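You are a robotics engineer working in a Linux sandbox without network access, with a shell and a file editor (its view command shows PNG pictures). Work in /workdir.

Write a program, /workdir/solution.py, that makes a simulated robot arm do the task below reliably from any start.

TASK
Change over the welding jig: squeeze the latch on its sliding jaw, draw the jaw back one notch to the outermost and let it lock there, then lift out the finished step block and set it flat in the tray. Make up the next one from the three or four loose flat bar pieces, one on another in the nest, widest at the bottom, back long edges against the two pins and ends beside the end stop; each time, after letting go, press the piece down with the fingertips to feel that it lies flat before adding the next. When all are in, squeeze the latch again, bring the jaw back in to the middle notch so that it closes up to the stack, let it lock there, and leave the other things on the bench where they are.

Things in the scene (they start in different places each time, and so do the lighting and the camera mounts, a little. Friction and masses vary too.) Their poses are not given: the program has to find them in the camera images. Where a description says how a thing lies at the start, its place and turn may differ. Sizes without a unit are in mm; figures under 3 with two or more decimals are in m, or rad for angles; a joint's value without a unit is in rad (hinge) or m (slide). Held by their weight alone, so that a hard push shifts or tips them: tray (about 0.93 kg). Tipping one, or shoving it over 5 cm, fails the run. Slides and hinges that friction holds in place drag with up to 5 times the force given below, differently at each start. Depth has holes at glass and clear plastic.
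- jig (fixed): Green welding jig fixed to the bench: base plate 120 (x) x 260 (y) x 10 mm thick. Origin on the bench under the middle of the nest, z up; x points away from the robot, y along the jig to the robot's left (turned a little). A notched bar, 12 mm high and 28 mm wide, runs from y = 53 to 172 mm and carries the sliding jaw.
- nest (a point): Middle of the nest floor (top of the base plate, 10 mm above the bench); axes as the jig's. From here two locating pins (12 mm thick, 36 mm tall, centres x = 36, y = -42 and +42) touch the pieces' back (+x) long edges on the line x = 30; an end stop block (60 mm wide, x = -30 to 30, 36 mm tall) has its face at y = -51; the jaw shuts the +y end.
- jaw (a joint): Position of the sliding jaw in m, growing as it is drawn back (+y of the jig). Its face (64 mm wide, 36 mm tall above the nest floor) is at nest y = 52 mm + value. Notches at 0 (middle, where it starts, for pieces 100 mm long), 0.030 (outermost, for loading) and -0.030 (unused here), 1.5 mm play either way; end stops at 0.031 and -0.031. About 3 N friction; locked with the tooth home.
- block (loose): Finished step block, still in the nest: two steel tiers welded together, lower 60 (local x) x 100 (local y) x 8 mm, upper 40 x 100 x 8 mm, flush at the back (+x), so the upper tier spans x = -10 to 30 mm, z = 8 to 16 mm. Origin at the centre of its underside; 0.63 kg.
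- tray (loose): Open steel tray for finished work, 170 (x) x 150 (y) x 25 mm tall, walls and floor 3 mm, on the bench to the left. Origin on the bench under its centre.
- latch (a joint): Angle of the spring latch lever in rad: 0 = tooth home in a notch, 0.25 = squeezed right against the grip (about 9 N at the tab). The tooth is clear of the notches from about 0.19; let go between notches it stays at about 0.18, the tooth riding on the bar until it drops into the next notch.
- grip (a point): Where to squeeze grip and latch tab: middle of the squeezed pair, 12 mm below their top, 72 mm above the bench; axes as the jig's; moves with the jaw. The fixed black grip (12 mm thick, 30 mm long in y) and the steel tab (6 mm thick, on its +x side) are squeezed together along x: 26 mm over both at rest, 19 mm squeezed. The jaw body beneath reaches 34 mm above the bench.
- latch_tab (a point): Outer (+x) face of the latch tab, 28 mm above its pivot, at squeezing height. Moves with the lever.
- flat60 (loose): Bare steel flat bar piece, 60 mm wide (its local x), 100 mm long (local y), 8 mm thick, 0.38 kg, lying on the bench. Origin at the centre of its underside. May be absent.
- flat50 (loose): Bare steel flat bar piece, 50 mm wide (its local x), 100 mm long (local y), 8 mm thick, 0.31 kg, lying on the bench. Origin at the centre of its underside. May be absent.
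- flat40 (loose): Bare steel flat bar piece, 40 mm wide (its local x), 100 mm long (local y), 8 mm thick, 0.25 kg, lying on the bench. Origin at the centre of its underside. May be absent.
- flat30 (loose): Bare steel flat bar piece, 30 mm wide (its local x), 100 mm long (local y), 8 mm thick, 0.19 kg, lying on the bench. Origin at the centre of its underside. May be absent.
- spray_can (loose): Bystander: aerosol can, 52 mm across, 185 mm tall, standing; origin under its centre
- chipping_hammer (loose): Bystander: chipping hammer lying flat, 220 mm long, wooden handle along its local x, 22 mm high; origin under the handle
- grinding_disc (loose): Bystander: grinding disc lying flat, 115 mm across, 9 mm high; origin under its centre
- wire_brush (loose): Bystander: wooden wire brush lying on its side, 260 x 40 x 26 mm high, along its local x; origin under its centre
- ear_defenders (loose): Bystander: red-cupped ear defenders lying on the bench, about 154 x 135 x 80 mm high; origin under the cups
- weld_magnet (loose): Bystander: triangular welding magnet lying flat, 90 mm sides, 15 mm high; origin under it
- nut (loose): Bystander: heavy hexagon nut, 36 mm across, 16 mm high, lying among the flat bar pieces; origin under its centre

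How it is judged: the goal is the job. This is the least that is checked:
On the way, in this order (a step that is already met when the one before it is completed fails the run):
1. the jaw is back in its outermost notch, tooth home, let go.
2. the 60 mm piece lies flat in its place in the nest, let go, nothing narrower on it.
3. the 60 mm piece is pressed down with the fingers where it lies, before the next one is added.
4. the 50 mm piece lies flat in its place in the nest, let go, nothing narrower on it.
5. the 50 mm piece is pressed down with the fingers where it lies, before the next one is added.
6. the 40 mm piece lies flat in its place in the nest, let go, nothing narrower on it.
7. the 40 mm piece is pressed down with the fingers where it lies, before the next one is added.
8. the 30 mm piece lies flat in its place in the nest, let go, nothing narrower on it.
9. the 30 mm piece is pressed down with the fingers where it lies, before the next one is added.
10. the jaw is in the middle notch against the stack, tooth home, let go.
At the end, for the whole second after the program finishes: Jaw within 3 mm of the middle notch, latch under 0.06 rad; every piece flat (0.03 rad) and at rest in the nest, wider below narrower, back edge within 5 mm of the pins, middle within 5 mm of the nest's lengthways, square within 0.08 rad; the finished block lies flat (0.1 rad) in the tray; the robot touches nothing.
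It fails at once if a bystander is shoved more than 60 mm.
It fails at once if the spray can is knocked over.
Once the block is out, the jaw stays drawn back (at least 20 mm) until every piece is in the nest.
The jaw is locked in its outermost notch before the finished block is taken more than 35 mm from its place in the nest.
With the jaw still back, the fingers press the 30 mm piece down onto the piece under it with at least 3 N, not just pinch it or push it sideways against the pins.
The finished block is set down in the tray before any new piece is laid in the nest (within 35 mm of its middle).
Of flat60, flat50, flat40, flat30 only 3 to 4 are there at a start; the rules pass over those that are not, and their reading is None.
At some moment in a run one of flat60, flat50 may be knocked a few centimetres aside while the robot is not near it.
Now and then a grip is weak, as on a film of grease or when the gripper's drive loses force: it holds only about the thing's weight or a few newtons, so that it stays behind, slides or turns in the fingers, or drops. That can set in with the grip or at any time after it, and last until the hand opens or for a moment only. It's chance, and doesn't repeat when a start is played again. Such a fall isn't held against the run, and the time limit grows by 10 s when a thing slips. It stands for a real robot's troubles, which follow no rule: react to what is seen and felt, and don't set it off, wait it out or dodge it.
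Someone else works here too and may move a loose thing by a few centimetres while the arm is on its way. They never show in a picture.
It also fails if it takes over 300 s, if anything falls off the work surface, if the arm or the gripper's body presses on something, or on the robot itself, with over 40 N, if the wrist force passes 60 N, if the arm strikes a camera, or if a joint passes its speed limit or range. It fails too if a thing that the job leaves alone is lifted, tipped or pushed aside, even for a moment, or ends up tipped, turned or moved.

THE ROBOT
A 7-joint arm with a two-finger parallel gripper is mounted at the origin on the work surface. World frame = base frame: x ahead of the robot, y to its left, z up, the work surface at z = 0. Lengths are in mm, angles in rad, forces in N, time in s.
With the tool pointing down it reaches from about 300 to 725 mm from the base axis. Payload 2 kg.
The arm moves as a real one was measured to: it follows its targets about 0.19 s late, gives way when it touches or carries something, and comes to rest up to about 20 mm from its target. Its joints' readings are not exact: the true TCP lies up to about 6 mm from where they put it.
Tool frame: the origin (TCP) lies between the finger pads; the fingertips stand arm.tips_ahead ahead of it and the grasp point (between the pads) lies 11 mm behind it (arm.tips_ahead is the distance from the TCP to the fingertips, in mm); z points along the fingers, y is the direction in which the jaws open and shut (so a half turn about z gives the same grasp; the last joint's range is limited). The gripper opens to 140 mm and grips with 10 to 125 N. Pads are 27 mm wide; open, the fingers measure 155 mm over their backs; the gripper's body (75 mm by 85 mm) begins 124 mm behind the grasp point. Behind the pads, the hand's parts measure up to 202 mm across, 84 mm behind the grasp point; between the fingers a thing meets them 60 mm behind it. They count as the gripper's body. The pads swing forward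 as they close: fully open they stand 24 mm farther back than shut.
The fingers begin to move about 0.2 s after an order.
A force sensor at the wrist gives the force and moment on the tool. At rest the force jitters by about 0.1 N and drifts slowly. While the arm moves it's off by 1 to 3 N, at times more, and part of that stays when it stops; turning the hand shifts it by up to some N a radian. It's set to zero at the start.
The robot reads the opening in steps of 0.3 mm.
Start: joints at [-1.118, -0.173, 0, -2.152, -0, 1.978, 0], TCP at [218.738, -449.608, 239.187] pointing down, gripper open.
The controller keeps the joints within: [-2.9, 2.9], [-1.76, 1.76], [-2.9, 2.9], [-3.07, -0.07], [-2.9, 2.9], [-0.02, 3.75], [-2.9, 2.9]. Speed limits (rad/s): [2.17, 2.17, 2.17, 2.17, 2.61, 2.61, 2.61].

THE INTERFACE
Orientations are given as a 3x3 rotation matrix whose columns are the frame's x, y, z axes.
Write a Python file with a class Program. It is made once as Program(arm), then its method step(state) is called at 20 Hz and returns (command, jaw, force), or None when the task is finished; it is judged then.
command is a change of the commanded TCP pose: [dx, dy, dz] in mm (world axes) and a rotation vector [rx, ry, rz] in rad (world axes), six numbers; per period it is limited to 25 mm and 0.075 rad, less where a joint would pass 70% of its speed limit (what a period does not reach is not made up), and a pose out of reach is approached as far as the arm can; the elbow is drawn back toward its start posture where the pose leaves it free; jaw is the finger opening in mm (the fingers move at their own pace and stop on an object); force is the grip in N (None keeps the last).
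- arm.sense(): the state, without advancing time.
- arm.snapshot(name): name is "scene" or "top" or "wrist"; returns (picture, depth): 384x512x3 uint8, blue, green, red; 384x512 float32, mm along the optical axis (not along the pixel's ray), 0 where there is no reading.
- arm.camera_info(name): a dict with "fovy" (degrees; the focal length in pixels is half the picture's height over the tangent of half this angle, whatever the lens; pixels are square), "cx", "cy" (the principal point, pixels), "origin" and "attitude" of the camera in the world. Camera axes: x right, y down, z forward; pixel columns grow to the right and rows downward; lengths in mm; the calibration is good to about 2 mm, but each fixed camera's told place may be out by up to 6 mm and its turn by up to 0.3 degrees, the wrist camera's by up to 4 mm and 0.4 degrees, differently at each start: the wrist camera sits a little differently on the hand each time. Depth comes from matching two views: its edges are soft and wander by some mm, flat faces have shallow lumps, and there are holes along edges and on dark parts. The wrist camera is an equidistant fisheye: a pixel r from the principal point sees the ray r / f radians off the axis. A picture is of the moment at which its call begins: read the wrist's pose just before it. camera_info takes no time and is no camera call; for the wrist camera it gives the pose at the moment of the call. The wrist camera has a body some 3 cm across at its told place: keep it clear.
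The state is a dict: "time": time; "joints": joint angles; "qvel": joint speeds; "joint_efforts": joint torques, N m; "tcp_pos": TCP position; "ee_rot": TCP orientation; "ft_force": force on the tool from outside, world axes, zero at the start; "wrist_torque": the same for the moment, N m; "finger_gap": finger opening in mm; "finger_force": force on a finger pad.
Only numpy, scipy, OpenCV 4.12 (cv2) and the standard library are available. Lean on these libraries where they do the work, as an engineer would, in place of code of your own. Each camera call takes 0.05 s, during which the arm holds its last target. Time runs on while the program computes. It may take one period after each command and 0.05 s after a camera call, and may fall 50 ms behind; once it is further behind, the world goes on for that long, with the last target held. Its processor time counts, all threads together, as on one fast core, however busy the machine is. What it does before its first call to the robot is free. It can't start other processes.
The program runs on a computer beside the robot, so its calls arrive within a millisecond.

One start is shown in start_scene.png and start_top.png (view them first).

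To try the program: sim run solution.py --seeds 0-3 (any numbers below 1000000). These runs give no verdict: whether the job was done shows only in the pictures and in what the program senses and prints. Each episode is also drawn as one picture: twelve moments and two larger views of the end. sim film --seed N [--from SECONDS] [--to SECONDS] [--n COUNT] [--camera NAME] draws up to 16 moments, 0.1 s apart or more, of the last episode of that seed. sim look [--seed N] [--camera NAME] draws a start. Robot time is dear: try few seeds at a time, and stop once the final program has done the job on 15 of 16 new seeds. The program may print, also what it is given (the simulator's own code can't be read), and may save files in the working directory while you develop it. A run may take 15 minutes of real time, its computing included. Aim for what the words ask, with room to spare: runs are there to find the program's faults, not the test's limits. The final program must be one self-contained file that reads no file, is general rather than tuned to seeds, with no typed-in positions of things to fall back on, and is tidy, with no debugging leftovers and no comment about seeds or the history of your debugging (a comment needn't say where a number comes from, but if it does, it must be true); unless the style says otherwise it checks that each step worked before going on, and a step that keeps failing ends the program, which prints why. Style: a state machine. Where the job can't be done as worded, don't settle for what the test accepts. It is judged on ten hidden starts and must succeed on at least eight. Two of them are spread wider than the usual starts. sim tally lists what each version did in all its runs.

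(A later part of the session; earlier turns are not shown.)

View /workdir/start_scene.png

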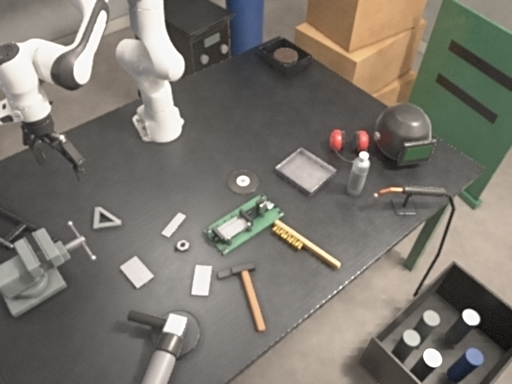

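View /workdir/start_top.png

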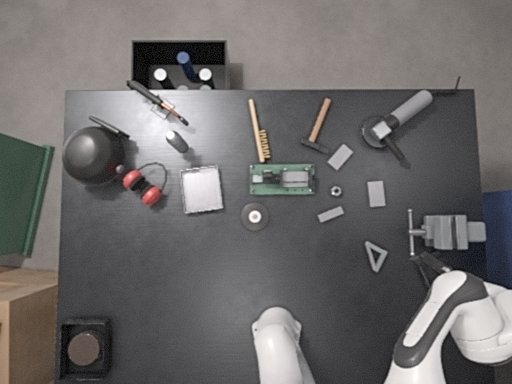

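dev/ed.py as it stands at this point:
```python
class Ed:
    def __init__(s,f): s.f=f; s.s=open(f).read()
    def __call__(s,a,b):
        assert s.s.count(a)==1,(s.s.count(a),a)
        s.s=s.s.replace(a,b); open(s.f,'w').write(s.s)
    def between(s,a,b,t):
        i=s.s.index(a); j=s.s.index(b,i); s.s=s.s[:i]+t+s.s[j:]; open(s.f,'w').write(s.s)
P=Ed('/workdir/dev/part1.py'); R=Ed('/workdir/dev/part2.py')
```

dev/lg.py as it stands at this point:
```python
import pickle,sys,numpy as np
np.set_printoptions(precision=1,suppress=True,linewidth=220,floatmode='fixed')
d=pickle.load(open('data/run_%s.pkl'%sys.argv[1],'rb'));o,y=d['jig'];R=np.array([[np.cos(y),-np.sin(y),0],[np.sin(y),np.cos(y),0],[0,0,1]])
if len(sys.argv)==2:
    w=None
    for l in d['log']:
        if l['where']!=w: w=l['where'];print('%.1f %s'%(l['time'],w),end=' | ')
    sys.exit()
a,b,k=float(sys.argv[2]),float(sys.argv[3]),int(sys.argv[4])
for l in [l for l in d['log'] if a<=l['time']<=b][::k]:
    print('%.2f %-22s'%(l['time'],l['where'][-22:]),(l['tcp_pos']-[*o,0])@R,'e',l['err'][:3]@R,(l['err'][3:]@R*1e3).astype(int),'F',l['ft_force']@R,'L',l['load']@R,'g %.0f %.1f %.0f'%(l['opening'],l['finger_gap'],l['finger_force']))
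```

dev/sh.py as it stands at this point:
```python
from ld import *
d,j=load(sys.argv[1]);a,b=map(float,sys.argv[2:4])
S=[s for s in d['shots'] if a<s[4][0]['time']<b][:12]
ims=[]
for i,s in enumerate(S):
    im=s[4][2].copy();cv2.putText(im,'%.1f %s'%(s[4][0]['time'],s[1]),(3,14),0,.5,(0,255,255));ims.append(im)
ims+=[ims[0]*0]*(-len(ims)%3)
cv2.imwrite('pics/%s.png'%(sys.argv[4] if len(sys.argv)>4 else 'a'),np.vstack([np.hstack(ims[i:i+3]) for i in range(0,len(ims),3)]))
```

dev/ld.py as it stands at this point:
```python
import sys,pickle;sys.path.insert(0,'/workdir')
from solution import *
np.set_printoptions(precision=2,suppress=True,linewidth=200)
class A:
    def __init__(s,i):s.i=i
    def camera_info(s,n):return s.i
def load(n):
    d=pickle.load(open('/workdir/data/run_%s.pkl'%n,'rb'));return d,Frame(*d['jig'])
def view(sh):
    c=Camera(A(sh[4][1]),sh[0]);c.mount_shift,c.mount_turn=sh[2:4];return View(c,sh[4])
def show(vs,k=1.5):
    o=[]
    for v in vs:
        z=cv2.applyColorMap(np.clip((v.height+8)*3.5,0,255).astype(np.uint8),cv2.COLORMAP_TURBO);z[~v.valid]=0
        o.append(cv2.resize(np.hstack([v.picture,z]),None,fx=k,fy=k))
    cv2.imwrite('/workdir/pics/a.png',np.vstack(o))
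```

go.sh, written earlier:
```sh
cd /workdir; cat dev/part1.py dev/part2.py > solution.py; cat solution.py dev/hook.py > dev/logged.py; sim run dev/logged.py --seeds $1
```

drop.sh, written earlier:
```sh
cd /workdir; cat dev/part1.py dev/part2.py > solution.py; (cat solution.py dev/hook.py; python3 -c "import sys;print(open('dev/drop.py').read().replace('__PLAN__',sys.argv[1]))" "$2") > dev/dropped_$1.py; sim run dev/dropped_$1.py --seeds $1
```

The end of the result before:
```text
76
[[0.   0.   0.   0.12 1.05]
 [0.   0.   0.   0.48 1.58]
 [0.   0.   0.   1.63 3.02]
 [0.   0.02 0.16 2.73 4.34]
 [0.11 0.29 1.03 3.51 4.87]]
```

```bash
cd /workdir; cat > /tmp/e.py <<'E'
import sys;sys.path.insert(0,'/workdir/dev')
from ed import *
P("profile(x - 3.5) - 4) | (height > profile(x + 3.5) + 4)","profile(x - 2) - 4) | (height > profile(x + 2) + 4)")
R("MAX_MISFIT = 0.015","MAX_MISFIT = 0.008          # a bar about 3.5 mm off the pins")
P('''        return min(links.min(initial=99), body.min(initial=99))''','''        camera = np.maximum(np.abs(np.abs(x) - CAMERA_SIDE), np.abs(y))[above > 190] - 25
        return np.r_[links, body, camera, 99].min()''')
P("Room around the finger links and the gripper's body.","Room around the finger links, the gripper's body and the camera (on either side).")
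P("REACH = (310.0","CAMERA_SIDE = 83.0          # of the wrist camera from the tool's axis\nREACH = (310.0")
P("MAX_LEAN = 0.5\nSLIDE = 22.0\n","MAX_LEAN = 0.5              # of the hand, to take a leaning part\nSLIDE = 22.0                # how far a hemmed-in part is pulled into the open\n")
R("15 + 8 * wrap(self.tries[self.calibrate, \"jig\", self.jaw_goal] - 1, 5)","9 + 6 * self.attempt       # a slightly different view each time")
R('''            self.tries[state, job, self.jaw_goal] += 1
            if state != self.inspect and self.tries[state, job, self.jaw_goal] > self.MAX_TRIES:''','''            self.attempt = tries[state, job, self.jaw_goal] = tries[state, job, self.jaw_goal] + 1
            if state != self.inspect and self.attempt > self.MAX_TRIES:''')
R("state, trouble = self.survey, None","state, tries, trouble = self.survey, Counter(), None")
R("        self.tries = Counter()\n","        self.attempt = 0\n")
E
python3 /tmp/e.py
cat >> dev/drop.py <<'E'
_pg=plan_grasp;_cnt=[0]
def plan_grasp(p,t,f,w,th):
    import sys
    if sys._getframe(1).f_code.co_name=='pick' and w in Program.BLOCKED and th==8:
        Program.BLOCKED.remove(w);print('   BLOCKED');return None
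    return _pg(p,t,f,w,th)
Program.BLOCKED=[k for k,c in Program.PLAN if c=='blocked'];Program.PLAN=[p for p in Program.PLAN if p[1]!='blocked']
E
bash dev/drop.sh 2 "[(60,'blocked'),(40,'blocked'),(1,'w==\"to_nest/glide\" and x>-62'),(3,'w==\"to_nest/glide\" and x>-50')]"; python3 dev/lg.py 470_-92 | tr '|' '\n' | grep -A3 slide/drag | head; python3 dev/sh.py 470_-92 35 52
```

View /workdir/pics/a.png

```text
seed 2: ran (12.8 s)
  peaks (forces smoothed over 0.04 s; joint_speed as a share of its limit): {'wrist_N': 10.04, 'joint_speed': 0.46}; upsets: ['flat60 was moved 19 mm at 3.6 s']
  printed:
    [  2.1 s] bars found: [60, 50, 40, 30]
    Traceback (most recent call last):
      File "/workdir/dev/dropped_2.py", line 1437, in step
        try: r=_P.step(s,st)
               ~~~~~~~^^^^^^
      File "/workdir/dev/dropped_2.py", line 762, in step
        if next(self.machine, "finished") == "finished":
           ~~~~^^^^^^^^^^^^^^^^^^^^^^^^^^
      File "/workdir/dev/dropped_2.py", line 776, in run
        state = yield from state()
                ^^^^^^^^^^^^^^^^^^
      File "/workdir/dev/dropped_2.py", line 854, in move_jaw
        yield from self.drag((self.jaw_goal - self.jaw_value) * self.jig_axis(1))
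                   ~~~~~~~~~^^^^^^^^^^^^^^^^^^^^^^^^^^^^^^^^^^^^^^^^^^^^^^^^^^^^^
    TypeError: Program.drag() missing 1 required positional argument: 'distance'
    
    /workdir/data/run_470_-92.pkl [-3.  -1.2  0. ] [-0.002  -0.0005  0.    ]
seed 2 drawn, picture: /workdir/pics/film_55_2.png
1 run
Traceback (most recent call last):
  File "/workdir/dev/sh.py", line 7, in <module>
    ims+=[ims[0]*0]*(-len(ims)%3)
          ~~~^^^
IndexError: list index out of range
```

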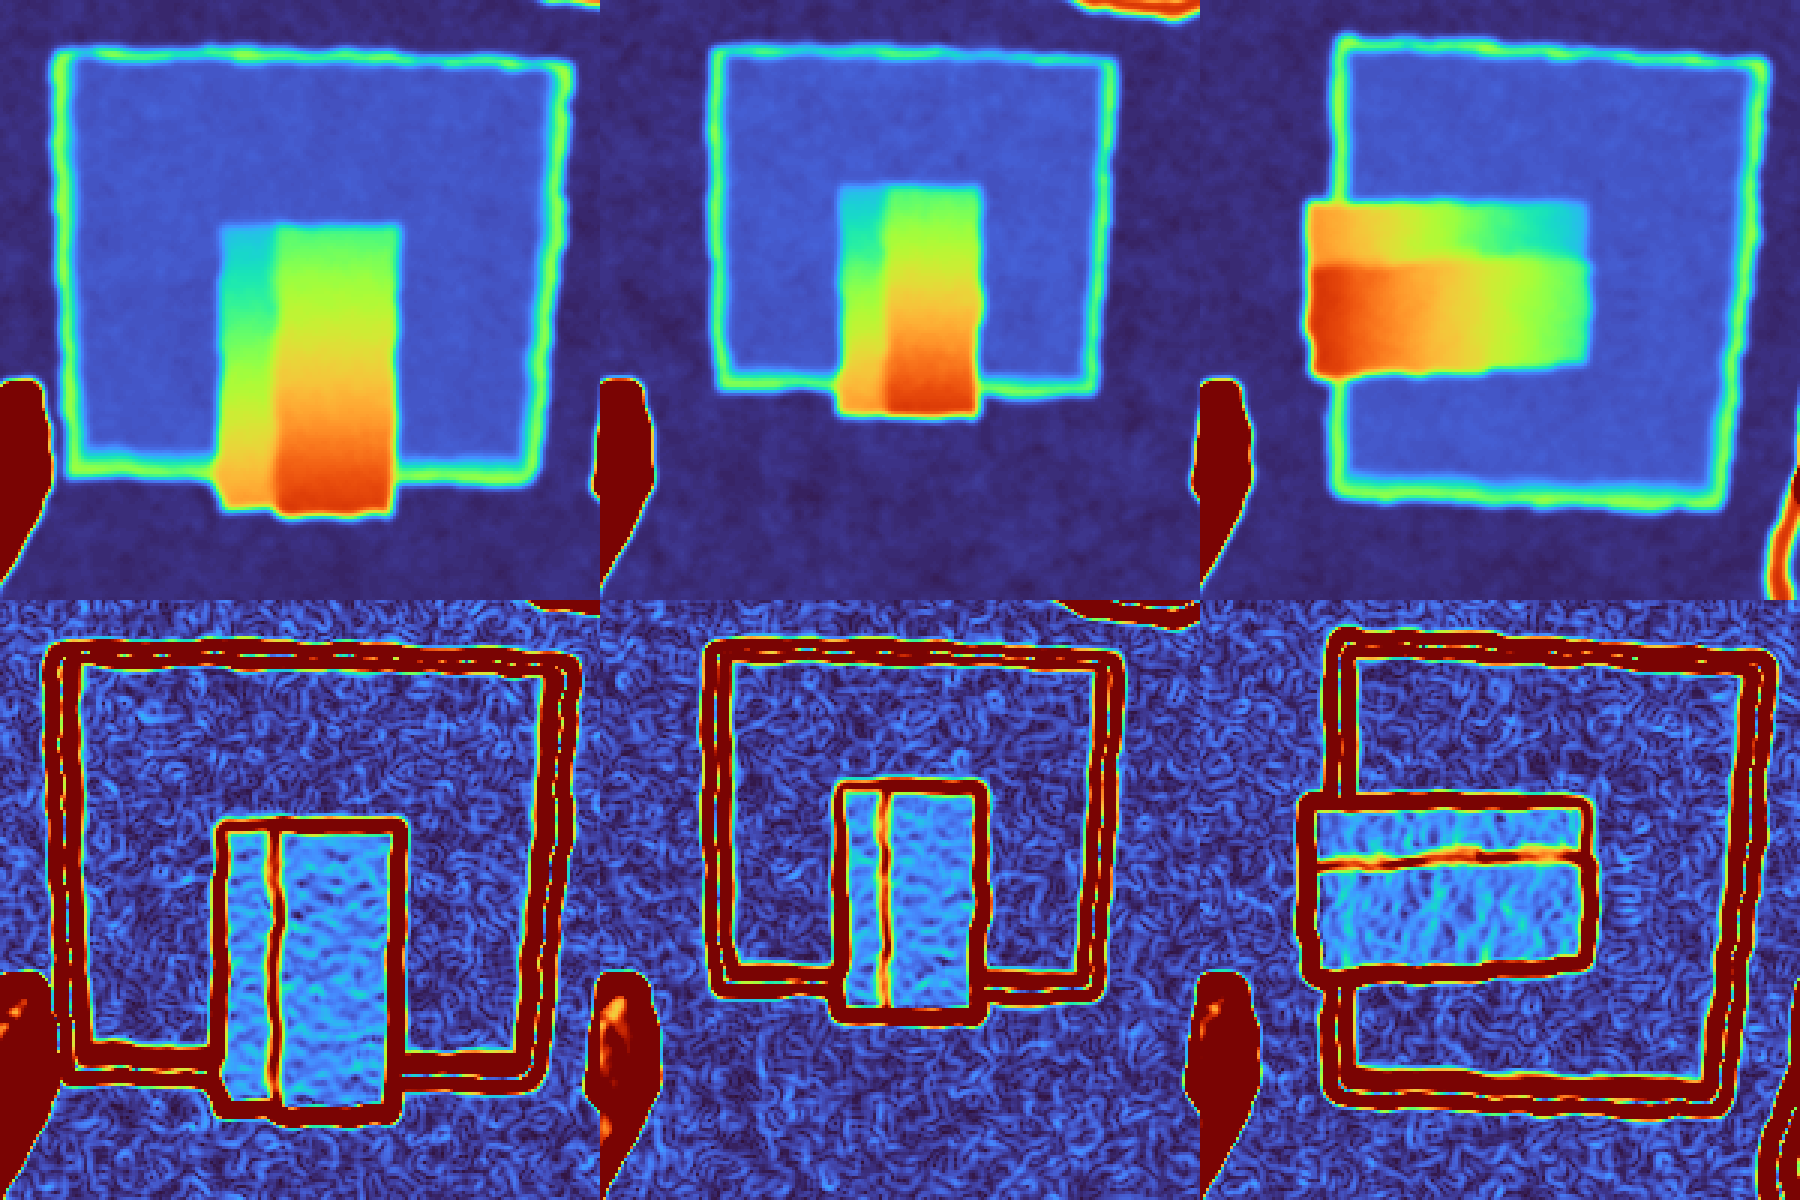

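```bash
cd /workdir; python3 - <<'E'
s=open('dev/drop.py').read();a=s.index('    def drag');b=s.index('    MISS =');open('dev/drop.py','w').write(s[:a]+s[b:])
E
bash dev/drop.sh 2 "[(60,'blocked'),(40,'blocked'),(1,'w==\"to_nest/glide\" and x>-62'),(3,'w==\"to_nest/glide\" and x>-50')]"; python3 dev/lg.py 470_-92 | tr '|' '\n' | grep -A1 slide/drag | head; cat > dev/t12.py <<'E'
from ld import *
d,j=load('470_-92')
for s in d['shots']:
    if s[1].startswith('inspect'):
        v=view(s);print('%.1f'%s[4][0]['time'],[(j.to_local(f.centre).round(),round(f.width),round(f.tilt,2)) for f in find_faces(v,v.tcp[:2],90)])
E
python3 dev/t12.py
```

```text
seed 2: ran (198.26 s, 0.21 s of it while the program computed)
  peaks (forces smoothed over 0.04 s; joint_speed as a share of its limit): {'wrist_N': 26.01, 'joint_speed': 0.52}; upsets: ['flat60 was moved 19 mm at 3.6 s', 'flat50 knocked at 66.4 s']
  printed:
    [  2.1 s] bars found: [60, 50, 40, 30]
    [ 18.0 s] jaw at 30.2 mm, latch home
    [ 35.0 s] the block lies flat in the tray
       BLOCKED
    [ 66.1 s] flat60 pressed with 9.5 N, -0.7 mm from its flat height
    [ 67.6 s] flat60 is in: -0.7 mm from the pins, 0.0 mm along, 0.002 rad askew
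       DROP 79.7 w=="to_nest/glide" and x>-62
    [ 80.3 s] flat50, to_nest: the part slipped in the fingers
    [100.5 s] flat50 pressed with 10.0 N, -0.6 mm from its flat height
    [101.9 s] flat50 is in: -0.3 mm from the pins, -1.9 mm along, 0.008 rad askew
       BLOCKED
    [132.5 s] flat40 pressed with 9.5 N, -0.5 mm from its flat height
    [133.8 s] flat40 is in: -0.0 mm from the pins, -1.3 mm along, 0.001 rad askew
       DROP 147.0 w=="to_nest/glide" and x>-50
    [147.6 s] flat30, to_nest: the part slipped in the fingers
    [184.5 s] flat30 pressed with 10.9 N, -0.5 mm from its flat height
    [185.7 s] flat30 is in: 0.0 mm from the pins, -2.0 mm along, 0.006 rad askew
    [196.8 s] jaw at -0.1 mm, latch home
    [196.8 s] done
    /workdir/data/run_470_-92.pkl [-3.  -1.2  0. ] [-0.002  -0.0005  0.    ]
seed 2 drawn, picture: /workdir/pics/film_56_2.png
1 run
 41.9 slide/drag 
 44.2 slide/drag/wait 
 44.7 slide/glide 
--
 108.4 slide/drag 
 110.7 slide/drag/wait 
 111.2 slide/glide 
19.0 [(array([ 9., -1.]), 40, np.float64(0.0))]
35.0 [(array([-116.,  398.]), 39, np.float64(0.0))]
38.1 [(array([161., -60.]), 60, np.float64(0.0))]
46.6 [(array([152., -41.]), 60, np.float64(0.01))]
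67.6 [(array([1., 0.]), 60, np.float64(0.0))]
69.2 [(array([ -67., -166.]), 49, np.float64(0.01))]
70.2 [(array([ -66., -165.]), 50, np.float64(0.0))]
82.1 [(array([1., 0.]), 60, np.float64(0.0)), (array([-75.,  11.]), 50, np.float64(0.24))]
83.0 [(array([-75.,  12.]), 50, np.float64(0.24)), (array([-0.,  0.]), 60, np.float64(0.0))]
101.9 [(array([ 5., -2.]), 49, np.float64(0.0))]
104.7 [(array([ -47., -348.]), 40, np.float64(0.01))]
113.3 [(array([ -69., -347.]), 40, np.float64(0.01))]
133.8 [(array([10., -1.]), 39, np.float64(0.0))]
135.8 [(array([ 140., -260.]), 29, np.float64(0.02))]
149.3 [(array([-78.,  14.]), 31, np.float64(0.02)), (array([10., -1.]), 39, np.float64(0.0))]
150.4 [(array([-79.,  15.]), 30, np.float64(0.01)), (array([9., 1.]), 39, np.float64(0.0))]
165.8 [(array([-149., -104.]), 29, np.float64(0.01))]
185.7 [(array([15., -2.]), 29, np.float64(0.0))]
```

```bash
cd /workdir; python3 - <<'E'
import pickle,numpy as np
d=pickle.load(open('data/run_470_-92.pkl','rb'))
for l in sorted(d['log'],key=lambda l:-np.linalg.norm(l['ft_force']))[:5]:print(round(l['time'],2),l['where'],l['ft_force'].round(1))
E
python3 -m pyflakes solution.py 2>/dev/null; awk 'length>120' solution.py; wc -l solution.py; sed -n 1,330p solution.py
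```

```text
163.61 set_aside/let_go/wait [-5.3  2.6 25.5]
163.56 set_aside/let_go/wait [-5.2  2.6 25. ]
163.51 set_aside/feel [-4.9  2.5 23.9]
163.46 set_aside/feel [-4.9  2.4 23.3]
163.66 set_aside/let_go/wait [-4.8  2.3 22.7]
            on_jig = (np.abs(self.jig.to_local(centre) - (0, PLATE_MIDDLE_Y)) < (PLATE_WIDTH / 2, PLATE_LENGTH / 2)).all()
1417 solution.py
"""Change over the welding jig: jaw back, block to the tray, stack the bars, jaw in.

Lengths are in mm, angles in rad, forces in N.  The file has three parts:
perception, the arm servo, and the state machine (class Program).
"""
from collections import Counter, deque
from dataclasses import dataclass, field, replace
from itertools import product

import cv2
import numpy as np
from scipy import ndimage, stats
from scipy.spatial.transform import Rotation

cv2.setNumThreads(1)

PERIOD = 0.05
UP = np.array([0.0, 0.0, 1.0])

# Parts and jig.  Jig coordinates are counted from the middle of the nest.
BAR_WIDTHS = (60, 50, 40, 30)
BAR_LENGTH, BAR_THICKNESS = 100.0, 8.0
BLOCK_WIDTH, BLOCK_TOP_WIDTH, BLOCK_THICKNESS = 60, 40, 16.0
BLOCK_WEIGHT, BAR_WEIGHT_PER_WIDTH = 6.2, 0.062
PLATE_WIDTH, PLATE_LENGTH, PLATE_TOP = 120.0, 260.0, 10.0
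PLATE_MIDDLE_Y = 53.0
PINS, PIN_TOP = np.array([[36.0, -42.0], [36.0, 42.0]]), 46.0
PIN_LINE_X = 30.0
NOTCHED_BAR_TOP = 22.0
LATCH_TOP, SQUEEZE_HEIGHT = 84.0, 72.0
LATCH_AT_REST, LATCH_SQUEEZED = 26.0, 19.0
OUTER_NOTCH, MIDDLE_NOTCH = 30.0, 0.0
TRAY_SIZE, TRAY_FLOOR, TRAY_RIM = (170.0, 150.0), 3.0, 25.0

# Hand and arm.
PAD_HALF_WIDTH, FINGER_THICKNESS = 13.5, 7.5
CAMERA_SIDE = 83.0          # of the wrist camera from the tool's axis
REACH = (310.0, 720.0)
MAX_LEAN = 0.5              # of the hand, to take a leaning part
SLIDE = 22.0                # how far a hemmed-in part is pulled into the open


# ------------------------------------------------------------------ geometry

def heading(yaw):
    return np.array([np.cos(yaw), np.sin(yaw)])


def turn(yaw):
    """2x2 rotation; `points @ turn(yaw)` expresses points in the turned frame."""
    c, s = np.cos(yaw), np.sin(yaw)
    return np.array([[c, -s], [s, c]])


def wrap(angle, period=np.pi):
    return (angle + period / 2) % period - period / 2


def azimuth(place):
    return np.arctan2(place[1], place[0])


def within_reach(place):
    return place * np.clip(np.linalg.norm(place), *REACH) / np.linalg.norm(place)


def rotation(vector):
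    return Rotation.from_rotvec(vector).as_matrix()


def tool_attitude(yaw, lean):
    """The tool pointing down with its x axis at `yaw`, then tipped by the level rotation vector `lean`."""
    c, s = np.cos(yaw), np.sin(yaw)
    return rotation([*lean, 0.0]) @ [[c, s, 0.0], [s, -c, 0.0], [0.0, 0.0, -1.0]]


def pad_retreat(gap):
    """How far the pads stand back from their shut position (they swing on 100 mm links)."""
    return 99.9 - np.sqrt(100.0 ** 2 - (gap / 2 - 5.0) ** 2)


def fit_plane(points, bands):
    """Coefficients of z = a x + b y + c, refitted to the points within each band in turn."""
    points = points.astype(float)
    design = np.c_[points[:, :2], np.ones(len(points))]
    keep = np.ones(len(points), bool)
    for band in (*bands, np.inf):
        plane = np.linalg.lstsq(design[keep], points[keep, 2], rcond=None)[0]
        keep = np.abs(design @ plane - points[:, 2]) < band
    return plane


def fit_rectangle(outline):
    """Centre, direction of the long side and (length, width) of a partly ragged outline."""
    centre, size, angle = cv2.minAreaRect(outline.astype(np.float32))
    centre, half, yaw = np.array(centre), np.array(size) / 2, np.radians(angle)
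    if half[0] < half[1]:
        half, yaw = half[::-1].copy(), yaw + np.pi / 2
    for band in (6.0, 4.0, 2.5, 2.0):
        local = (outline - centre) @ turn(yaw)
        rows, misses = [np.eye(5) * 0.1], [np.zeros(5)]
        for axis in (0, 1):
            across, along = local[:, axis], local[:, 1 - axis]
            on = (np.abs(np.abs(across) - half[axis]) < band) & (np.abs(along) < half[1 - axis] - 4)
            side = np.sign(across[on])
            row = np.zeros((len(side), 5))
            row[:, axis], row[:, 2 + axis], row[:, 4] = 1.0, side, along[on] * (2 * axis - 1)
            rows.append(row)
            misses.append(across[on] - side * half[axis])
        change = np.linalg.lstsq(np.vstack(rows), np.concatenate(misses), rcond=None)[0]
        centre, half, yaw = centre + turn(yaw) @ change[:2], half + change[2:4], yaw + change[4]
    return centre, yaw, 2 * half


def disc(diameter):
    return cv2.getStructuringElement(cv2.MORPH_ELLIPSE, (diameter, diameter))


def gradient(image):
    """Size of the change per pixel."""
    return cv2.magnitude(cv2.Sobel(image, cv2.CV_32F, 1, 0), cv2.Sobel(image, cv2.CV_32F, 0, 1)) / 8


def outline_pixels(mask):
    """Rows and columns of the outer contours of a mask."""
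    contours, _ = cv2.findContours(mask.astype(np.uint8), cv2.RETR_EXTERNAL, cv2.CHAIN_APPROX_NONE)
    pixels = np.vstack(contours)[:, 0]
    return pixels[:, 1], pixels[:, 0]


@dataclass
class Frame:
    """A place and a turn on the bench."""
    origin: np.ndarray
    yaw: float

    def to_world(self, x, y):
        return self.origin + turn(self.yaw) @ (x, y)

    def to_local(self, points):
        return (points[..., :2] - self.origin) @ turn(self.yaw)


@dataclass
class Face:
    """A rectangular top face: centre (z above the bench), turn of its long side, size, slope."""
    centre: np.ndarray
    yaw: float
    width: float
    slope: np.ndarray

    @property
    def tilt(self):
        return np.arctan(np.linalg.norm(self.slope))

    def height_at(self, xy):
        return self.centre[2] + (xy - self.centre[:2]) @ self.slope


# ---------------------------------------------------------------- perception

class Camera:
    """Pixel rays of one camera and, for the wrist, the correction of its told mounting."""

    def __init__(self, arm, name):
        self.arm, self.name = arm, name
        self.on_wrist = name == "wrist"
        info = arm.camera_info(name)
        self.focal = 192.0 / np.tan(np.radians(info["fovy"]) / 2)
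        self.principal = np.array([info["cx"], info["cy"]])
        rows, columns = np.mgrid[:384, :512]
        offsets = (np.dstack([columns, rows]) - self.principal) / self.focal
        if self.on_wrist:
            angle = np.linalg.norm(offsets, axis=2, keepdims=True) + 1e-9
            offsets *= np.tan(angle) / angle
        self.rays = np.dstack([offsets, np.ones(rows.shape)]).astype(np.float32)
        self.mount_shift, self.mount_turn = np.zeros(3), np.zeros(3)

    def shoot(self):
        state, info = self.arm.sense(), self.arm.camera_info(self.name)
        return (state, info, *self.arm.snapshot(self.name))

    def look(self):
        return View(self, self.shoot())


class View:
    """One picture as a point cloud whose z is the height above the bench."""

    def __init__(self, camera, shot):
        state, info, self.picture, depth = shot
        self.camera = camera
        self.tcp, self.tool = state["tcp_pos"], state["ee_rot"]
        self.origin = info["origin"] + self.tool @ camera.mount_shift
        self.attitude = rotation(self.tool @ camera.mount_turn) @ info["attitude"]
        self.rays = cv2.transform(camera.rays, self.attitude)

        known = (depth > 0).astype(np.float32)
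        weight = cv2.blur(known, (5, 5))
        depth = np.where(depth > 0, depth, cv2.blur(depth, (5, 5)) / np.maximum(weight, 1e-3))
        depth = cv2.medianBlur(depth.astype(np.float32), 3)
        self.points = self.rays * depth[..., None] + self.origin.astype(np.float32)
        self.valid = (weight > 0.7) | ((known > 0) & (weight > 0.4))
        self.in_tool = self.measured = None
        if camera.on_wrist:
            self.in_tool = cv2.transform(self.points - self.tcp.astype(np.float32), self.tool.T)
            self.measured = self.valid.copy()
            x, y, z = np.abs(self.in_tool[..., 0]), np.abs(self.in_tool[..., 1]), self.in_tool[..., 2]
            holding = state["finger_force"] > 3
            pads = (x < (95 if holding else 25)) & (y < state["finger_gap"] / 2 + 20) & (z < 18)
            hand = self.valid & (pads | ((x < 60) & (y < 120) & (z < -22)))
            self.valid &= cv2.dilate(hand.astype(np.uint8), disc(9)) == 0

        sample = self.points[::4, ::4][self.valid[::4, ::4]]
        sample = sample[np.abs(sample[:, 2]) < 25]
        sample = sample[np.abs(sample[:, 2] - np.percentile(sample[:, 2], 30)) < 7]
        self.bench = fit_plane(sample, (4.0, 2.5) if camera.on_wrist else (8.0, 6.0))
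        self.points[..., 2] -= self.bench_at(self.points[..., :2]).astype(np.float32)
        self.height = self.points[..., 2]
        blue, green, red = cv2.split(cv2.GaussianBlur(self.picture, (3, 3), 0).astype(np.float32))
        self.gray = (blue + green + red) / 3
        tint = (green - np.maximum(blue, red)) / (self.gray + 20)
        self.green = tint > max(np.median(tint[::4, ::4]) + 0.055, 0.025)

    def bench_at(self, xy):
        """Height of the bench in the arm's own coordinates."""
        return xy[..., 0] * self.bench[0] + xy[..., 1] * self.bench[1] + self.bench[2]

    def on_plane(self, pixels, plane):
        """Where the rays of these pixels meet a plane given above the bench."""
        a, b, c = np.add(plane, self.bench)
        normal, rays = np.array([-a, -b, 1.0]), self.rays[pixels]
        return (self.origin + rays * ((c - self.origin @ normal) / (rays @ normal))[:, None])[:, :2]

    def height_seen_toward(self, xy, height):
        """Height of whatever the wrist camera sees toward these points; NaN where hidden."""
        local = (np.c_[xy, height + self.bench_at(xy)] - self.origin) @ self.attitude
        radius = np.linalg.norm(local[:, :2], axis=1) + 1e-9
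        scale = self.camera.focal * np.arctan2(radius, local[:, 2]) / radius
        columns, rows = (local[:, :2] * scale[:, None] + self.camera.principal).T
        seen = np.where(self.valid, self.height, np.float32(np.nan))
        return ndimage.map_coordinates(seen, [rows, columns], order=0, cval=np.nan)

    def cloud(self, step=2):
        return self.points[::step, ::step][self.valid[::step, ::step]]


def spot_jig(view):
    """The jig's rough frame from its green plate in the top camera's picture, or None."""
    green = view.valid & view.green & (np.abs(view.height - PLATE_TOP) < 14)
    green = cv2.morphologyEx(green.astype(np.uint8), cv2.MORPH_OPEN, disc(3)) > 0
    if green.sum() < 200:
        return None
    points = view.on_plane(green, (0, 0, PLATE_TOP))
    points = points[np.linalg.norm(points - np.median(points, axis=0), axis=1) < 0.75 * PLATE_LENGTH]
    centre, size, angle = cv2.minAreaRect(points.astype(np.float32))
    if abs(min(size) - PLATE_WIDTH) > 30 or abs(max(size) - PLATE_LENGTH) > 60:
        return None
    yaw = wrap(np.radians(angle) + (np.pi / 2 if size[0] > size[1] else 0.0))
    return Frame(centre - turn(yaw) @ (0, PLATE_MIDDLE_Y), yaw)


def measure_jig(view, jig):
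    """Refine the jig's frame: its turn from the plate's long edges, its place from the pins."""
    plate = view.valid & view.green & (np.abs(view.height - PLATE_TOP) < 7)
    x, y = jig.to_local(view.on_plane(plate, (0, 0, PLATE_TOP))).T
    middles = []
    for station in np.arange(-70.0, 180.0, 4.0):
        strip = x[(np.abs(y - station) < 1.5) & (np.abs(x) < PLATE_WIDTH)]
        if len(strip) > 20 and abs(np.ptp(strip) - PLATE_WIDTH) < 4:
            middles.append((station, (strip.min() + strip.max()) / 2))
    if len(middles) < 15:
        return None
    stations, middles = np.array(middles).T
    slope, offset = stats.theilslopes(middles, stations, method="joint")[:2]
    jig = Frame(jig.to_world(offset, 0), jig.yaw - np.arctan(slope))

    tops = jig.to_local(view.on_plane(view.valid & (np.abs(view.height - PIN_TOP) < 3.0), (0, 0, PIN_TOP)))
    row = tops[np.abs(tops[:, 0] - PINS[0, 0] - 2) < 4, 1]
    shift = max(np.arange(-35, 35), key=lambda s: min(np.sum(np.abs(row - y - s) < 5) for y in PINS[:, 1]))
    misses = []
    for pin in PINS:
        centre = pin + (0, shift)
        for _ in range(4):
            on_pin = tops[np.linalg.norm(tops - centre, axis=1) < 8]
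            if len(on_pin) < 25:
                return None
            centre = on_pin.mean(axis=0)
        misses.append(centre - pin)
    if np.linalg.norm(misses[0] - misses[1]) > 4:
        return None
    return Frame(jig.to_world(*np.mean(misses, axis=0)), jig.yaw)


def find_latch(view, jig):
    """Middle (jig x, y) of the grip and tab seen from above, and their width over both, or None."""
    local = jig.to_local(view.points)
    top = (view.valid & (np.abs(view.height - LATCH_TOP) < 9)
           & (np.abs(local - (0, 120)) < (50, 70)).all(axis=2))
    if top.sum() < 200:
        return None
    x, y = jig.to_local(view.on_plane(top, (0, 0, LATCH_TOP))).T
    inner, outer = np.percentile(x, (1.5, 98.5))
    on_grip = x < inner + 9
    return np.array([(inner + outer) / 2, np.percentile(y[on_grip], (4, 96)).mean()]), outer - inner


def find_faces(view, near, radius):
    """All bar-sized rectangular steel faces, flat or leaning, within `radius` of a place."""
    height = cv2.GaussianBlur(view.height, (0, 0), 1.0)
    pixel = (view.origin[2] - 20) / view.camera.focal
    steepness = gradient(height) / pixel
    even_shade = gradient(np.log(view.gray + 10)) < 0.07
    usable = view.valid & ~(view.green & (height < PLATE_TOP + 4)) & (height > 3.0) & (height < 95)
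    faces = []
    # Flat faces, then leaning ones, then ones that only their brightness sets apart from a neighbour.
    for smooth, darkest in ((steepness < 0.45, 0.4), (steepness < 1.1, 0.4), ((steepness < 1.3) & even_shade, 0.75)):
        smooth = (usable & smooth).astype(np.uint8)
        inset = cv2.distanceTransform(cv2.morphologyEx(smooth, cv2.MORPH_CLOSE, disc(3)), cv2.DIST_L2, 3)
        count, labels, boxes, _ = cv2.connectedComponentsWithStats((inset * pixel > 6).astype(np.uint8))
        for label in range(1, count):
            left, top, columns, rows, area = boxes[label]
            if not 200 < area * pixel ** 2 < 9000:
                continue
            margin = int(45 / pixel)
            window = np.s_[max(top - margin, 0):top + rows + margin, max(left - margin, 0):left + columns + margin]
            core = labels[window] == label
            place = np.median(view.points[window][core][:, :2], axis=0)
            if np.linalg.norm(place - near) > radius or any(np.linalg.norm(place - f.centre[:2]) < 8 for f in faces):
                continue
```

```bash
cd /workdir && cat dev/part1.py dev/part2.py | diff - solution.py && sed -n 330,760p solution.py
```

```bash
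cd /workdir && sed -n 760,1100p solution.py
```

```bash
cd /workdir && sed -n 1100,1420p solution.py; cat dev/go.sh dev/ed.py; sim tally
```

```bash
cd /workdir && sed -n 1,330p solution.py
```

```text
                continue
            bright = view.gray[window] > darkest * np.median(view.gray[window][core])
            face = grow_face(view, window, core, usable[window] & bright, height[window], pixel)
            if face is not None:
                faces.append(face)
    return faces


def grow_face(view, window, core, usable, height, pixel):
    """Grow a smooth patch to the edges of its plane; a Face if that has the size of a bar."""
    points = view.points[window]
    plane = fit_plane(points[core][::3], (2.0, 1.2))
    above = height - points[..., :2] @ plane[:2] - plane[2]
    region = usable & (above > -4.0) & (above < 2.2)
    region = cv2.morphologyEx(region.astype(np.uint8), cv2.MORPH_CLOSE, disc(3))
    region = cv2.morphologyEx(region, cv2.MORPH_OPEN, disc(int(7 / pixel) * 2 + 1))
    labels = cv2.connectedComponents(region)[1]
    label = np.bincount(labels[core]).argmax()
    if label == 0:
        return None
    rows, columns = outline_pixels(labels == label)
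    outline = view.on_plane((rows + window[0].start, columns + window[1].start), plane)
    slope = plane[:2]
    stretch = np.eye(2) + np.outer(slope, slope) / (1 + np.sqrt(1 + slope @ slope))
    flattened = outline @ stretch
    centre, yaw, size = fit_rectangle(flattened)
    length, width = size + pixel
    filled = cv2.contourArea(flattened.astype(np.float32)) / np.prod(size)
    if abs(length - BAR_LENGTH) > 8 or not 24 < width < 65 or not 0.85 < filled < 1.12:
        return None
    centre, along = np.linalg.solve(stretch, centre), np.linalg.solve(stretch, heading(yaw))
    return Face(np.r_[centre, centre @ slope + plane[2]], np.arctan2(along[1], along[0]), width, slope)


def bar_size(face):
    return min(BAR_WIDTHS, key=lambda width: abs(width - face.width))


def block_from_face(view, face):
    """The step block's full-width outline if this face is its upper tier, else None."""
    if bar_size(face) != BLOCK_TOP_WIDTH:
        return None
    across = heading(face.yaw + np.pi / 2)
    line = face.centre[:2] + np.outer(np.linspace(-30, 30, 13), heading(face.yaw))
    support = []
    for side in (1, -1):
        step = line + side * 31 * across
        level = face.height_at(step) - BAR_THICKNESS
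        support.append(np.mean(np.abs(view.height_seen_toward(step, level) - level) < 3.5))
    if max(support) < 0.5:
        return None
    centre = face.centre[:2] + (10 if support[0] > support[1] else -10) * across
    return Face(np.r_[centre, face.height_at(centre)], face.yaw, BLOCK_WIDTH, face.slope)


def still_there(view, face, stepped):
    """False if what can be seen of a face is no longer at its height (or a step below, if stepped)."""
    along, across = np.meshgrid(np.linspace(-43, 43, 12), np.linspace(-1, 1, 5) * (face.width / 2 - 6))
    xy = face.centre[:2] + np.c_[along.ravel(), across.ravel()] @ turn(face.yaw).T
    miss = view.height_seen_toward(xy, face.height_at(xy)) - face.height_at(xy)
    if stepped:
        miss = np.minimum(np.abs(miss), np.abs(miss + BAR_THICKNESS))
    return np.sum(np.abs(miss) > 5) <= 3 and np.sum(np.abs(miss) <= 5) >= 10


def stack_misfit(view, jig, widths):
    """Share of the nest that does not have the stepped profile of these bars lying in place."""
    points = view.cloud(1)
    x, y = jig.to_local(points).T
    inside = (x > -54) & (x < PIN_LINE_X - 4) & (np.abs(y) < 42)
    if inside.sum() < 1500:
        return 1.0
    x, height = x[inside], points[inside, 2]

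    def profile(x):
        return PLATE_TOP + BAR_THICKNESS * sum(x > PIN_LINE_X - width for width in widths)

    return np.mean((height < profile(x - 2) - 4) | (height > profile(x + 2) + 4))


def spot_bars(view):
    """Places of bright, low, bar-sized patches in the top camera's picture."""
    gray = view.gray
    contrast = gray - cv2.morphologyEx(cv2.GaussianBlur(gray, (0, 0), 1.5), cv2.MORPH_OPEN, np.ones((27, 27)))
    bright = (contrast > 25) & ~view.green & view.valid & (np.abs(view.height - 8) < 14)
    count, labels, boxes, _ = cv2.connectedComponentsWithStats(
        cv2.morphologyEx(bright.astype(np.uint8), cv2.MORPH_OPEN, disc(5)))
    places = []
    for label in range(1, count):
        if not 80 < boxes[label, cv2.CC_STAT_AREA] < 700:
            continue
        patch = labels == label
        centre, size, _ = cv2.minAreaRect(view.on_plane(patch, (0, 0, BAR_THICKNESS)).astype(np.float32))
        if (abs(max(size) - BAR_LENGTH) < 18 and 20 < min(size) < 75 and 3 < np.median(view.height[patch]) < 14
                and np.linalg.norm(centre) < REACH[1] + 60):
            places.append(np.array(centre))
    return places


def find_tray(cloud, near, radius, cell):
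    """The tray's frame, by matching its raised rim against the heights around a place, or None."""
    span = int((radius + 135) / cell)
    index = np.round((cloud[:, :2] - near) / cell).astype(int) + span
    inside = ((index >= 0) & (index <= 2 * span)).all(axis=1)
    heights = np.full((2 * span + 1,) * 2, -np.inf, np.float32)
    np.maximum.at(heights, tuple(index[inside].T), cloud[inside, 2])
    raised = np.where(np.isfinite(heights), np.clip((heights - 8) / 5, -1, 1), 0).astype(np.float32)
    half = int(130 / cell)
    grid = np.moveaxis(np.mgrid[-half:half + 1, -half:half + 1], 0, -1) * cell
    best, tray = 0.0, None
    for yaw in np.radians(np.arange(-90, 90, 3)):
        outside = (np.abs(grid @ turn(yaw)) - np.divide(TRAY_SIZE, 2) + 1.5).max(axis=2)
        rim, beside = np.exp(-(outside / 3.5) ** 2), np.exp(-((np.abs(outside) - 13) / 3.5) ** 2)
        template = (rim / rim.sum() - beside / beside.sum()).astype(np.float32)
        _, score, _, (column, row) = cv2.minMaxLoc(cv2.matchTemplate(raised, template, cv2.TM_CCORR))
        if score > best:
            best, tray = score, Frame(near + (np.array([row, column]) + half - span) * cell, yaw)
    return tray if best > 0.45 else None


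def held_pose(view, half_strip):
    """Offset along the tool's x and tilt of the part in the fingers, from a strip of its top, or None."""
    points = view.in_tool[view.measured]
    points = points[(np.abs(points[:, 1]) < half_strip) & (np.abs(points[:, 0] + 55) < 55)
                    & (np.abs(points[:, 2]) < 45)]
    close = points[np.abs(points[:, 0] + 12) < 10]
    if len(close) < 80:
        return None
    plane = fit_plane(close, (2.0,))
    for band in (3.0, 2.5):
        on_top = points[np.abs(points[:, 2] - points[:, :2] @ plane[:2] - plane[2]) < band]
        if len(on_top) < 80:
            return None
        end = np.percentile(on_top[:, 0], 1)
        plane = fit_plane(on_top[on_top[:, 0] > end + 4], (1.5,))
    return end + BAR_LENGTH / 2, np.arctan(np.hypot(plane[0], plane[1] * half_strip / 24))


class HeightMap:
    """Heights of what stands on the bench, kept up to date from every picture."""
    CELL, CORNER, SHAPE = 5.0, np.array([200.0, -750.0]), (140, 300)
    HIGHEST = 205.0             # anything taller in the top picture is the arm itself

    def __init__(self):
        self.heights = np.zeros(self.SHAPE, np.float32)
        self.places = np.moveaxis(np.indices(self.SHAPE), 0, -1) * self.CELL + self.CORNER

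    def update(self, view):
        """Take over what a view shows; a tall thing is forgotten only if the camera sees through its place."""
        cloud = view.cloud(2 if view.camera.on_wrist else 1)
        index = np.round((cloud[:, :2] - self.CORNER) / self.CELL).astype(int)
        inside = ((index >= 0) & (index < self.SHAPE)).all(axis=1) & (cloud[:, 2] < self.HIGHEST)
        fresh = np.full(self.SHAPE, -np.inf, np.float32)
        np.maximum.at(fresh, tuple(index[inside].T), cloud[inside, 2])
        keep = ~np.isfinite(fresh)
        if view.camera.on_wrist:
            tall = (self.heights > 50) & (fresh < self.heights) & ~keep
            keep[tall] = ~(view.height_seen_toward(self.places[tall], self.heights[tall] - 6) < self.heights[tall] - 25)
        self.heights = np.where(keep, self.heights, fresh)

    def highest(self, path, radius):
        """The greatest height within `radius` of a polyline."""
        swept = np.zeros(self.SHAPE, np.uint8)
        cells = np.round((np.array(path) - self.CORNER) / self.CELL).astype(np.int32)[:, ::-1]
        cv2.polylines(swept, [np.vstack([cells, cells[-1:]])], False, 1, int(2 * radius / self.CELL))
        return float(self.heights[swept > 0].max(initial=0.0))

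    def tall_points(self):
        tall = self.heights > 50
        return np.c_[self.places[tall], self.heights[tall]]

    def free_place(self, near, taken):
        """The reachable place nearest to `near` with empty bench all around it."""
        empty = np.abs(cv2.medianBlur(self.heights, 5)) < 5.5
        for place in taken:
            empty &= np.linalg.norm(self.places - place, axis=2) > 50
        room = cv2.distanceTransform(empty.astype(np.uint8), cv2.DIST_L2, 3) * self.CELL
        reach = np.linalg.norm(self.places, axis=2)
        cost = np.linalg.norm(self.places - near, axis=2) + 30 * np.maximum(95 - room, 0)
        cost[(reach < REACH[0] + 30) | (reach > REACH[1] - 40)] = np.inf
        return self.places[np.unravel_index(cost.argmin(), self.SHAPE)]


# ------------------------------------------------------------ grasp planning

@dataclass
class Grasp:
    """A grasp, given as if the scene were tipped back about `pivot` until the hand stands upright."""
    place: np.ndarray
    yaw: float
    level: float            # height that the fingertips go down to
    span: float             # size of the part between the pads
    opening: float
    underside: float = 0.0  # height of the part's underside at `place`
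    offset: float = 0.0     # of `place` from the middle of the part
    lean: np.ndarray = field(default_factory=lambda: np.zeros(2))
    pivot: np.ndarray = field(default_factory=lambda: np.zeros(3))

    def tipped_back(self, points):
        return (points - self.pivot) @ rotation([*self.lean, 0.0]) + self.pivot

    def point_at(self, height):
        """The true place of the point at this height on the hand's line of approach."""
        return rotation([*self.lean, 0.0]) @ (np.r_[self.place, height] - self.pivot) + self.pivot

    def local(self, points):
        """Points along the pads, across them and above the fingertips."""
        points = self.tipped_back(points)
        return (*Frame(self.place, self.yaw).to_local(points).T, points[:, 2] - self.level)

    def finger_clearance(self, points):
        """Room around the strip that the fingers sweep as they come down and close."""
        x, y, above = self.local(points)
        room = np.maximum(np.abs(x) - PAD_HALF_WIDTH, np.abs(y) - self.opening / 2 - FINGER_THICKNESS)
        return np.sort(np.r_[room[above > 3.5], [99] * 4])[3]

    def body_clearance(self, points):
        """Room around the finger links, the gripper's body and the camera (on either side)."""
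        x, y, above = self.local(points)
        links = np.maximum(np.abs(x) - 22, np.abs(y) - self.opening / 2 - 42)[above > 52]
        body = np.maximum(np.abs(x) - 45, np.abs(y) - 70)[above > 130]
        camera = np.maximum(np.abs(np.abs(x) - CAMERA_SIDE), np.abs(y))[above > 190] - 25
        return np.r_[links, body, camera, 99].min()


def surroundings(view, face):
    """The points near a part that are not the part itself."""
    points = view.cloud()
    local = np.abs(Frame(face.centre[:2], face.yaw).to_local(points))
    own = ((local < (BAR_LENGTH / 2 + 3.5, face.width / 2 + 3.5)).all(axis=1)
           & (points[:, 2] < face.height_at(points[:, :2]) + 5))
    return points[~own & (local.max(axis=1) < 110)]


def plan_grasp(points, tall_points, face, width, thickness):
    """The grasp with room for the fingers that is closest to straight across the middle, or None.

    The hand leans with a leaning part, and takes it by the ends if its sides cannot be reached.
    """
    leans = [np.zeros(2)]
    if face.tilt > 0.07:
        leans.append(np.array([face.slope[1], -face.slope[0]]) * min(face.tilt, MAX_LEAN) / np.tan(face.tilt))
    options = [(0.0, width, offset, 0.0) for offset in (0, 7, -7, 14, -14, 28, -28, 38, -38)]
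    options += [(np.pi / 2, BAR_LENGTH, offset, 4.0) for offset in (0, width / 4, -width / 4)]
    best, chosen = -np.inf, None
    for lean, (extra_turn, span, offset, penalty) in product(leans, options):
        back = rotation([*lean, 0.0]).T
        along, normal = back @ np.r_[heading(face.yaw), face.slope @ heading(face.yaw)], back @ np.r_[-face.slope, 1]
        level_face = Face(face.centre, np.arctan2(along[1], along[0]), width, -normal[:2] / normal[2])
        yaw = level_face.yaw + extra_turn
        place = face.centre[:2] + offset * heading(yaw)
        edges = place + np.outer((1, -1), heading(yaw + np.pi / 2)) * span / 2
        bottom, underside = level_face.height_at(edges).min() - thickness, level_face.height_at(place) - thickness
        penalty += 0.1 * abs(offset) + (4.0 if level_face.tilt > 0.07 else 0.0)
        for margin, raised in ((9, 0), (6.5, 0), (4.5, 0), (6.5, 2), (4.5, 2)):
            if min(margin, 7) + 0.1 * margin - raised - penalty <= best:
                continue
            grasp = Grasp(place, yaw, bottom + raised, span, span + 2 * margin, underside, offset, lean, face.centre)
            room = min(grasp.finger_clearance(points), grasp.body_clearance(tall_points))
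            score = min(room, margin, 7) + 0.1 * margin - raised - penalty
            if room > 1.5 and score > best:
                best, chosen = score, grasp
    return chosen


def plan_slide(points, tall_points, face, width, thickness):
    """A free way to slide a hemmed-in part to where it can be grasped, as a unit vector, or None."""
    blocking = points[points[:, 2] > face.centre[2] - thickness + 3.5]
    best, chosen = np.inf, None
    for angle in face.yaw + np.arange(8) * np.pi / 4:
        way = np.r_[heading(angle), 0.0]
        swept = [Frame((face.centre + share * SLIDE * way)[:2], face.yaw).to_local(blocking) for share in (0.5, 1.2)]
        if sum((np.abs(local) < (BAR_LENGTH / 2, width / 2)).all(axis=1).sum() for local in swept) > 5:
            continue
        grasp = plan_grasp(points, tall_points, replace(face, centre=face.centre + SLIDE * way), width, thickness)
        if grasp is not None and grasp.span + abs(grasp.offset) < best:
            best, chosen = grasp.span + abs(grasp.offset), way
    return chosen


# ----------------------------------------------------------------- arm servo

class Servo:
    """Turns a reference pose into commands that make up for the arm's joint friction and give.

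    The arm is modelled as joint springs plus a Cartesian spring at the wrist, with dry friction
    in every joint.  The command is the reference, plus the deflection needed to overcome most of
    that friction, carry `payload` and exert `load` at the TCP, plus a PI term on what is left.
    """
    # Modified Denavit-Hartenberg rows: a and d in m, twist in quarter turns.
    LINKS = ((0, 0.333, 0), (0, 0, -1), (0, 0.316, 1), (0.0825, 0, 1),
             (-0.0825, 0.384, -1), (0, 0, 1), (0.088, 0, 1))
    JOINT_STIFFNESS = np.diag([40.0, 30.0, 50.0, 25.0, 35.0, 25.0, 10.0])
    WRIST_STIFFNESS = np.diag([480.0] * 3 + [15.5] * 3)
    FRICTION = 0.72 * np.array([0.75, 1.05, 0.65, 0.8, 0.77, 0.85, 0.32])
    TO_SI = np.array([1e-3] * 3 + [1.0] * 3)
    MAX_INTEGRAL = np.array([20.0] * 3 + [0.08] * 3)
    LAG_PERIODS = 4

    def __init__(self, state):
        self.sent = state["tcp_pos"].copy(), state["ee_rot"].copy()
        self.position = state["tcp_pos"].copy()
        self.yaw, self.lean = np.arctan2(state["ee_rot"][1, 0], state["ee_rot"][0, 0]), np.zeros(2)
        self.friction_share, self.integral, self.trim = np.zeros(7), np.zeros(6), np.zeros(6)
        self.payload, self.load, self.error = 0.0, np.zeros(3), np.zeros(6)
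        self.trail = deque(maxlen=self.LAG_PERIODS + 1)
        self.tracking = True
        self.anchor(self.position)

    @property
    def pose(self):
        return np.r_[self.position, self.lean, self.yaw]

    def anchor(self, position):
        """Put the reference here at once."""
        self.position = np.array(position, float)
        self.trail.extend([self.pose] * self.trail.maxlen)

    def jacobians(self, state):
        """Jacobians (SI units) of the TCP and of the wrist."""
        frame, axes, origins = np.eye(4), [], []
        for (a, d, twist), angle in zip(self.LINKS, state["joints"]):
            ca, sa, c, s = 1 - abs(twist), twist, np.cos(angle), np.sin(angle)
            frame = frame @ [[c, -s, 0, a], [s * ca, c * ca, -sa, -d * sa], [s * sa, c * sa, ca, d * ca], [0, 0, 0, 1]]
            axes.append(frame[:3, 2])
            origins.append(frame[:3, 3])
        axes, origins = np.array(axes), np.array(origins)
        return [np.vstack([np.cross(axes, point - origins).T, axes.T])
                for point in (state["tcp_pos"] / 1000, origins[-1] + 0.04 * axes[-1])]

    def track(self, jacobian):
        """Update the friction estimate and the PI term."""
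        wanted = 800 * (self.trail[-1] - self.trail[-2]) + 45 * self.error
        self.friction_share = np.clip(self.friction_share + np.linalg.pinv(jacobian) @ (wanted * self.TO_SI), -1, 1)
        # Errors along a fast move are mostly lag, so the integral fades out sooner along it than across it.
        velocity = (self.trail[-1] - self.trail[0])[:3] / (self.LAG_PERIODS * PERIOD)
        speed = np.linalg.norm(velocity)
        along, across = 1 / (1 + (speed / 12) ** 2), 1 / (1 + (speed / 150) ** 2)
        weight = across * np.eye(6)
        weight[:3, :3] += (along - across) * np.outer(velocity, velocity) / (speed ** 2 + 1e-9)
        error = self.error * min(1.0, 7 / (np.linalg.norm(self.error[:3]) + 1e-9))
        self.integral = 0.8 * self.integral + weight @ (0.2 * self.integral + 2.3 * PERIOD * error)
        self.integral = np.clip(self.integral, -self.MAX_INTEGRAL, self.MAX_INTEGRAL)
        self.trim = self.integral + 0.6 * error

    def command(self, state):
        self.trail.append(self.pose)
        due = self.trail[0]
        self.error = np.r_[due[:3] - state["tcp_pos"],
                           Rotation.from_matrix(tool_attitude(due[5], due[3:5]) @ state["ee_rot"].T).as_rotvec()]
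        tcp, wrist = self.jacobians(state)
        if self.tracking:
            self.track(tcp)
        stiffness = self.JOINT_STIFFNESS + wrist.T @ self.WRIST_STIFFNESS @ wrist
        torque = self.FRICTION * self.friction_share + tcp[:3].T @ (self.load + self.payload * UP)
        offset = tcp @ np.linalg.solve(stiffness, torque) / self.TO_SI + self.trim

        position, attitude = self.sent
        target = rotation(offset[3:]) @ tool_attitude(self.yaw, self.lean)
        move, spin = self.position + offset[:3] - position, Rotation.from_matrix(target @ attitude.T).as_rotvec()
        move *= min(1.0, 24.0 / (np.linalg.norm(move) + 1e-9))
        spin *= min(1.0, 0.072 / (np.linalg.norm(spin) + 1e-9))
        self.sent = position + move, rotation(spin) @ attitude
        return np.r_[move, spin]


# ------------------------------------------------------------- state machine

class Fault(Exception):
    """A step did not work; the state machine recovers and tries again."""


@dataclass
class Part:
    """A loose part that has to be moved, and what is known about it."""
    name: str
    width: float
    thickness: float
    weight: float
    place: np.ndarray
    yaw: float
    face: Face = None
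    surroundings: np.ndarray = None
    pressed: bool = False


class Program:
    """The state machine.  Each state is a generator method that yields once per period and
    returns the next state:

        survey -> calibrate -> move_jaw -> check_jaw -> next_part -> inspect
        inspect -> pick -> to_tray -> inspect                  (the block)
        inspect -> pick -> to_nest -> press -> inspect         (each bar)
        pick -> set_aside or slide -> inspect                  (a part that lies awkwardly)
        inspect -> next_part -> ... -> move_jaw -> check_jaw -> finished

    A Fault leads to `recover` and from there to the state in `self.resume`, which looks afresh.
    """
    MAX_TRIES = 8               # of one state for one part
    LOOK_HEIGHT = 125.0         # of the TCP above the bench
    GATE_X = -115.0             # parts go in and out through the open front of the nest
    MAX_HOLD_OFFSET = 18.0      # a bar held further off its middle would bring a finger onto a pin
    MAX_MISFIT = 0.008          # a bar about 3.5 mm off the pins
    PART_GRIP, LATCH_GRIP = 60.0, 40.0
    PRESS_FORCE = 9.0
    BUMP_FORCE = 22.0
    FINGER_GIVE = 0.07          # mm per N

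    def __init__(self, arm):
        self.arm = arm
        self.top, self.wrist = Camera(arm, "top"), Camera(arm, "wrist")
        self.state = arm.sense()
        self.servo = Servo(self.state)
        self.opening, self.grip = 140.0, self.PART_GRIP
        self.calm = np.zeros(3)     # the force reading before the last touch
        self.map = HeightMap()
        self.bench_z = 0.0          # the bench at the place of work, in the arm's coordinates
        self.touch_offset = None    # where the fingertips feel the bench, less where it is seen
        self.jig = self.tray = self.jig_bench_z = None
        self.latch_start = self.latch_rest_width = None
        self.jaw_value, self.jaw_goal = MIDDLE_NOTCH, OUTER_NOTCH
        self.block, self.block_done = None, False
        self.loose, self.stack = {}, []
        self.part = None            # the part being worked on
        self.held_span = None       # its size between the pads, while it is held
        self.held_depth = 0.0       # its underside below the TCP
        self.resume = None
        self.attempt = 0
        self.machine = self.run()

    def step(self, state):
```

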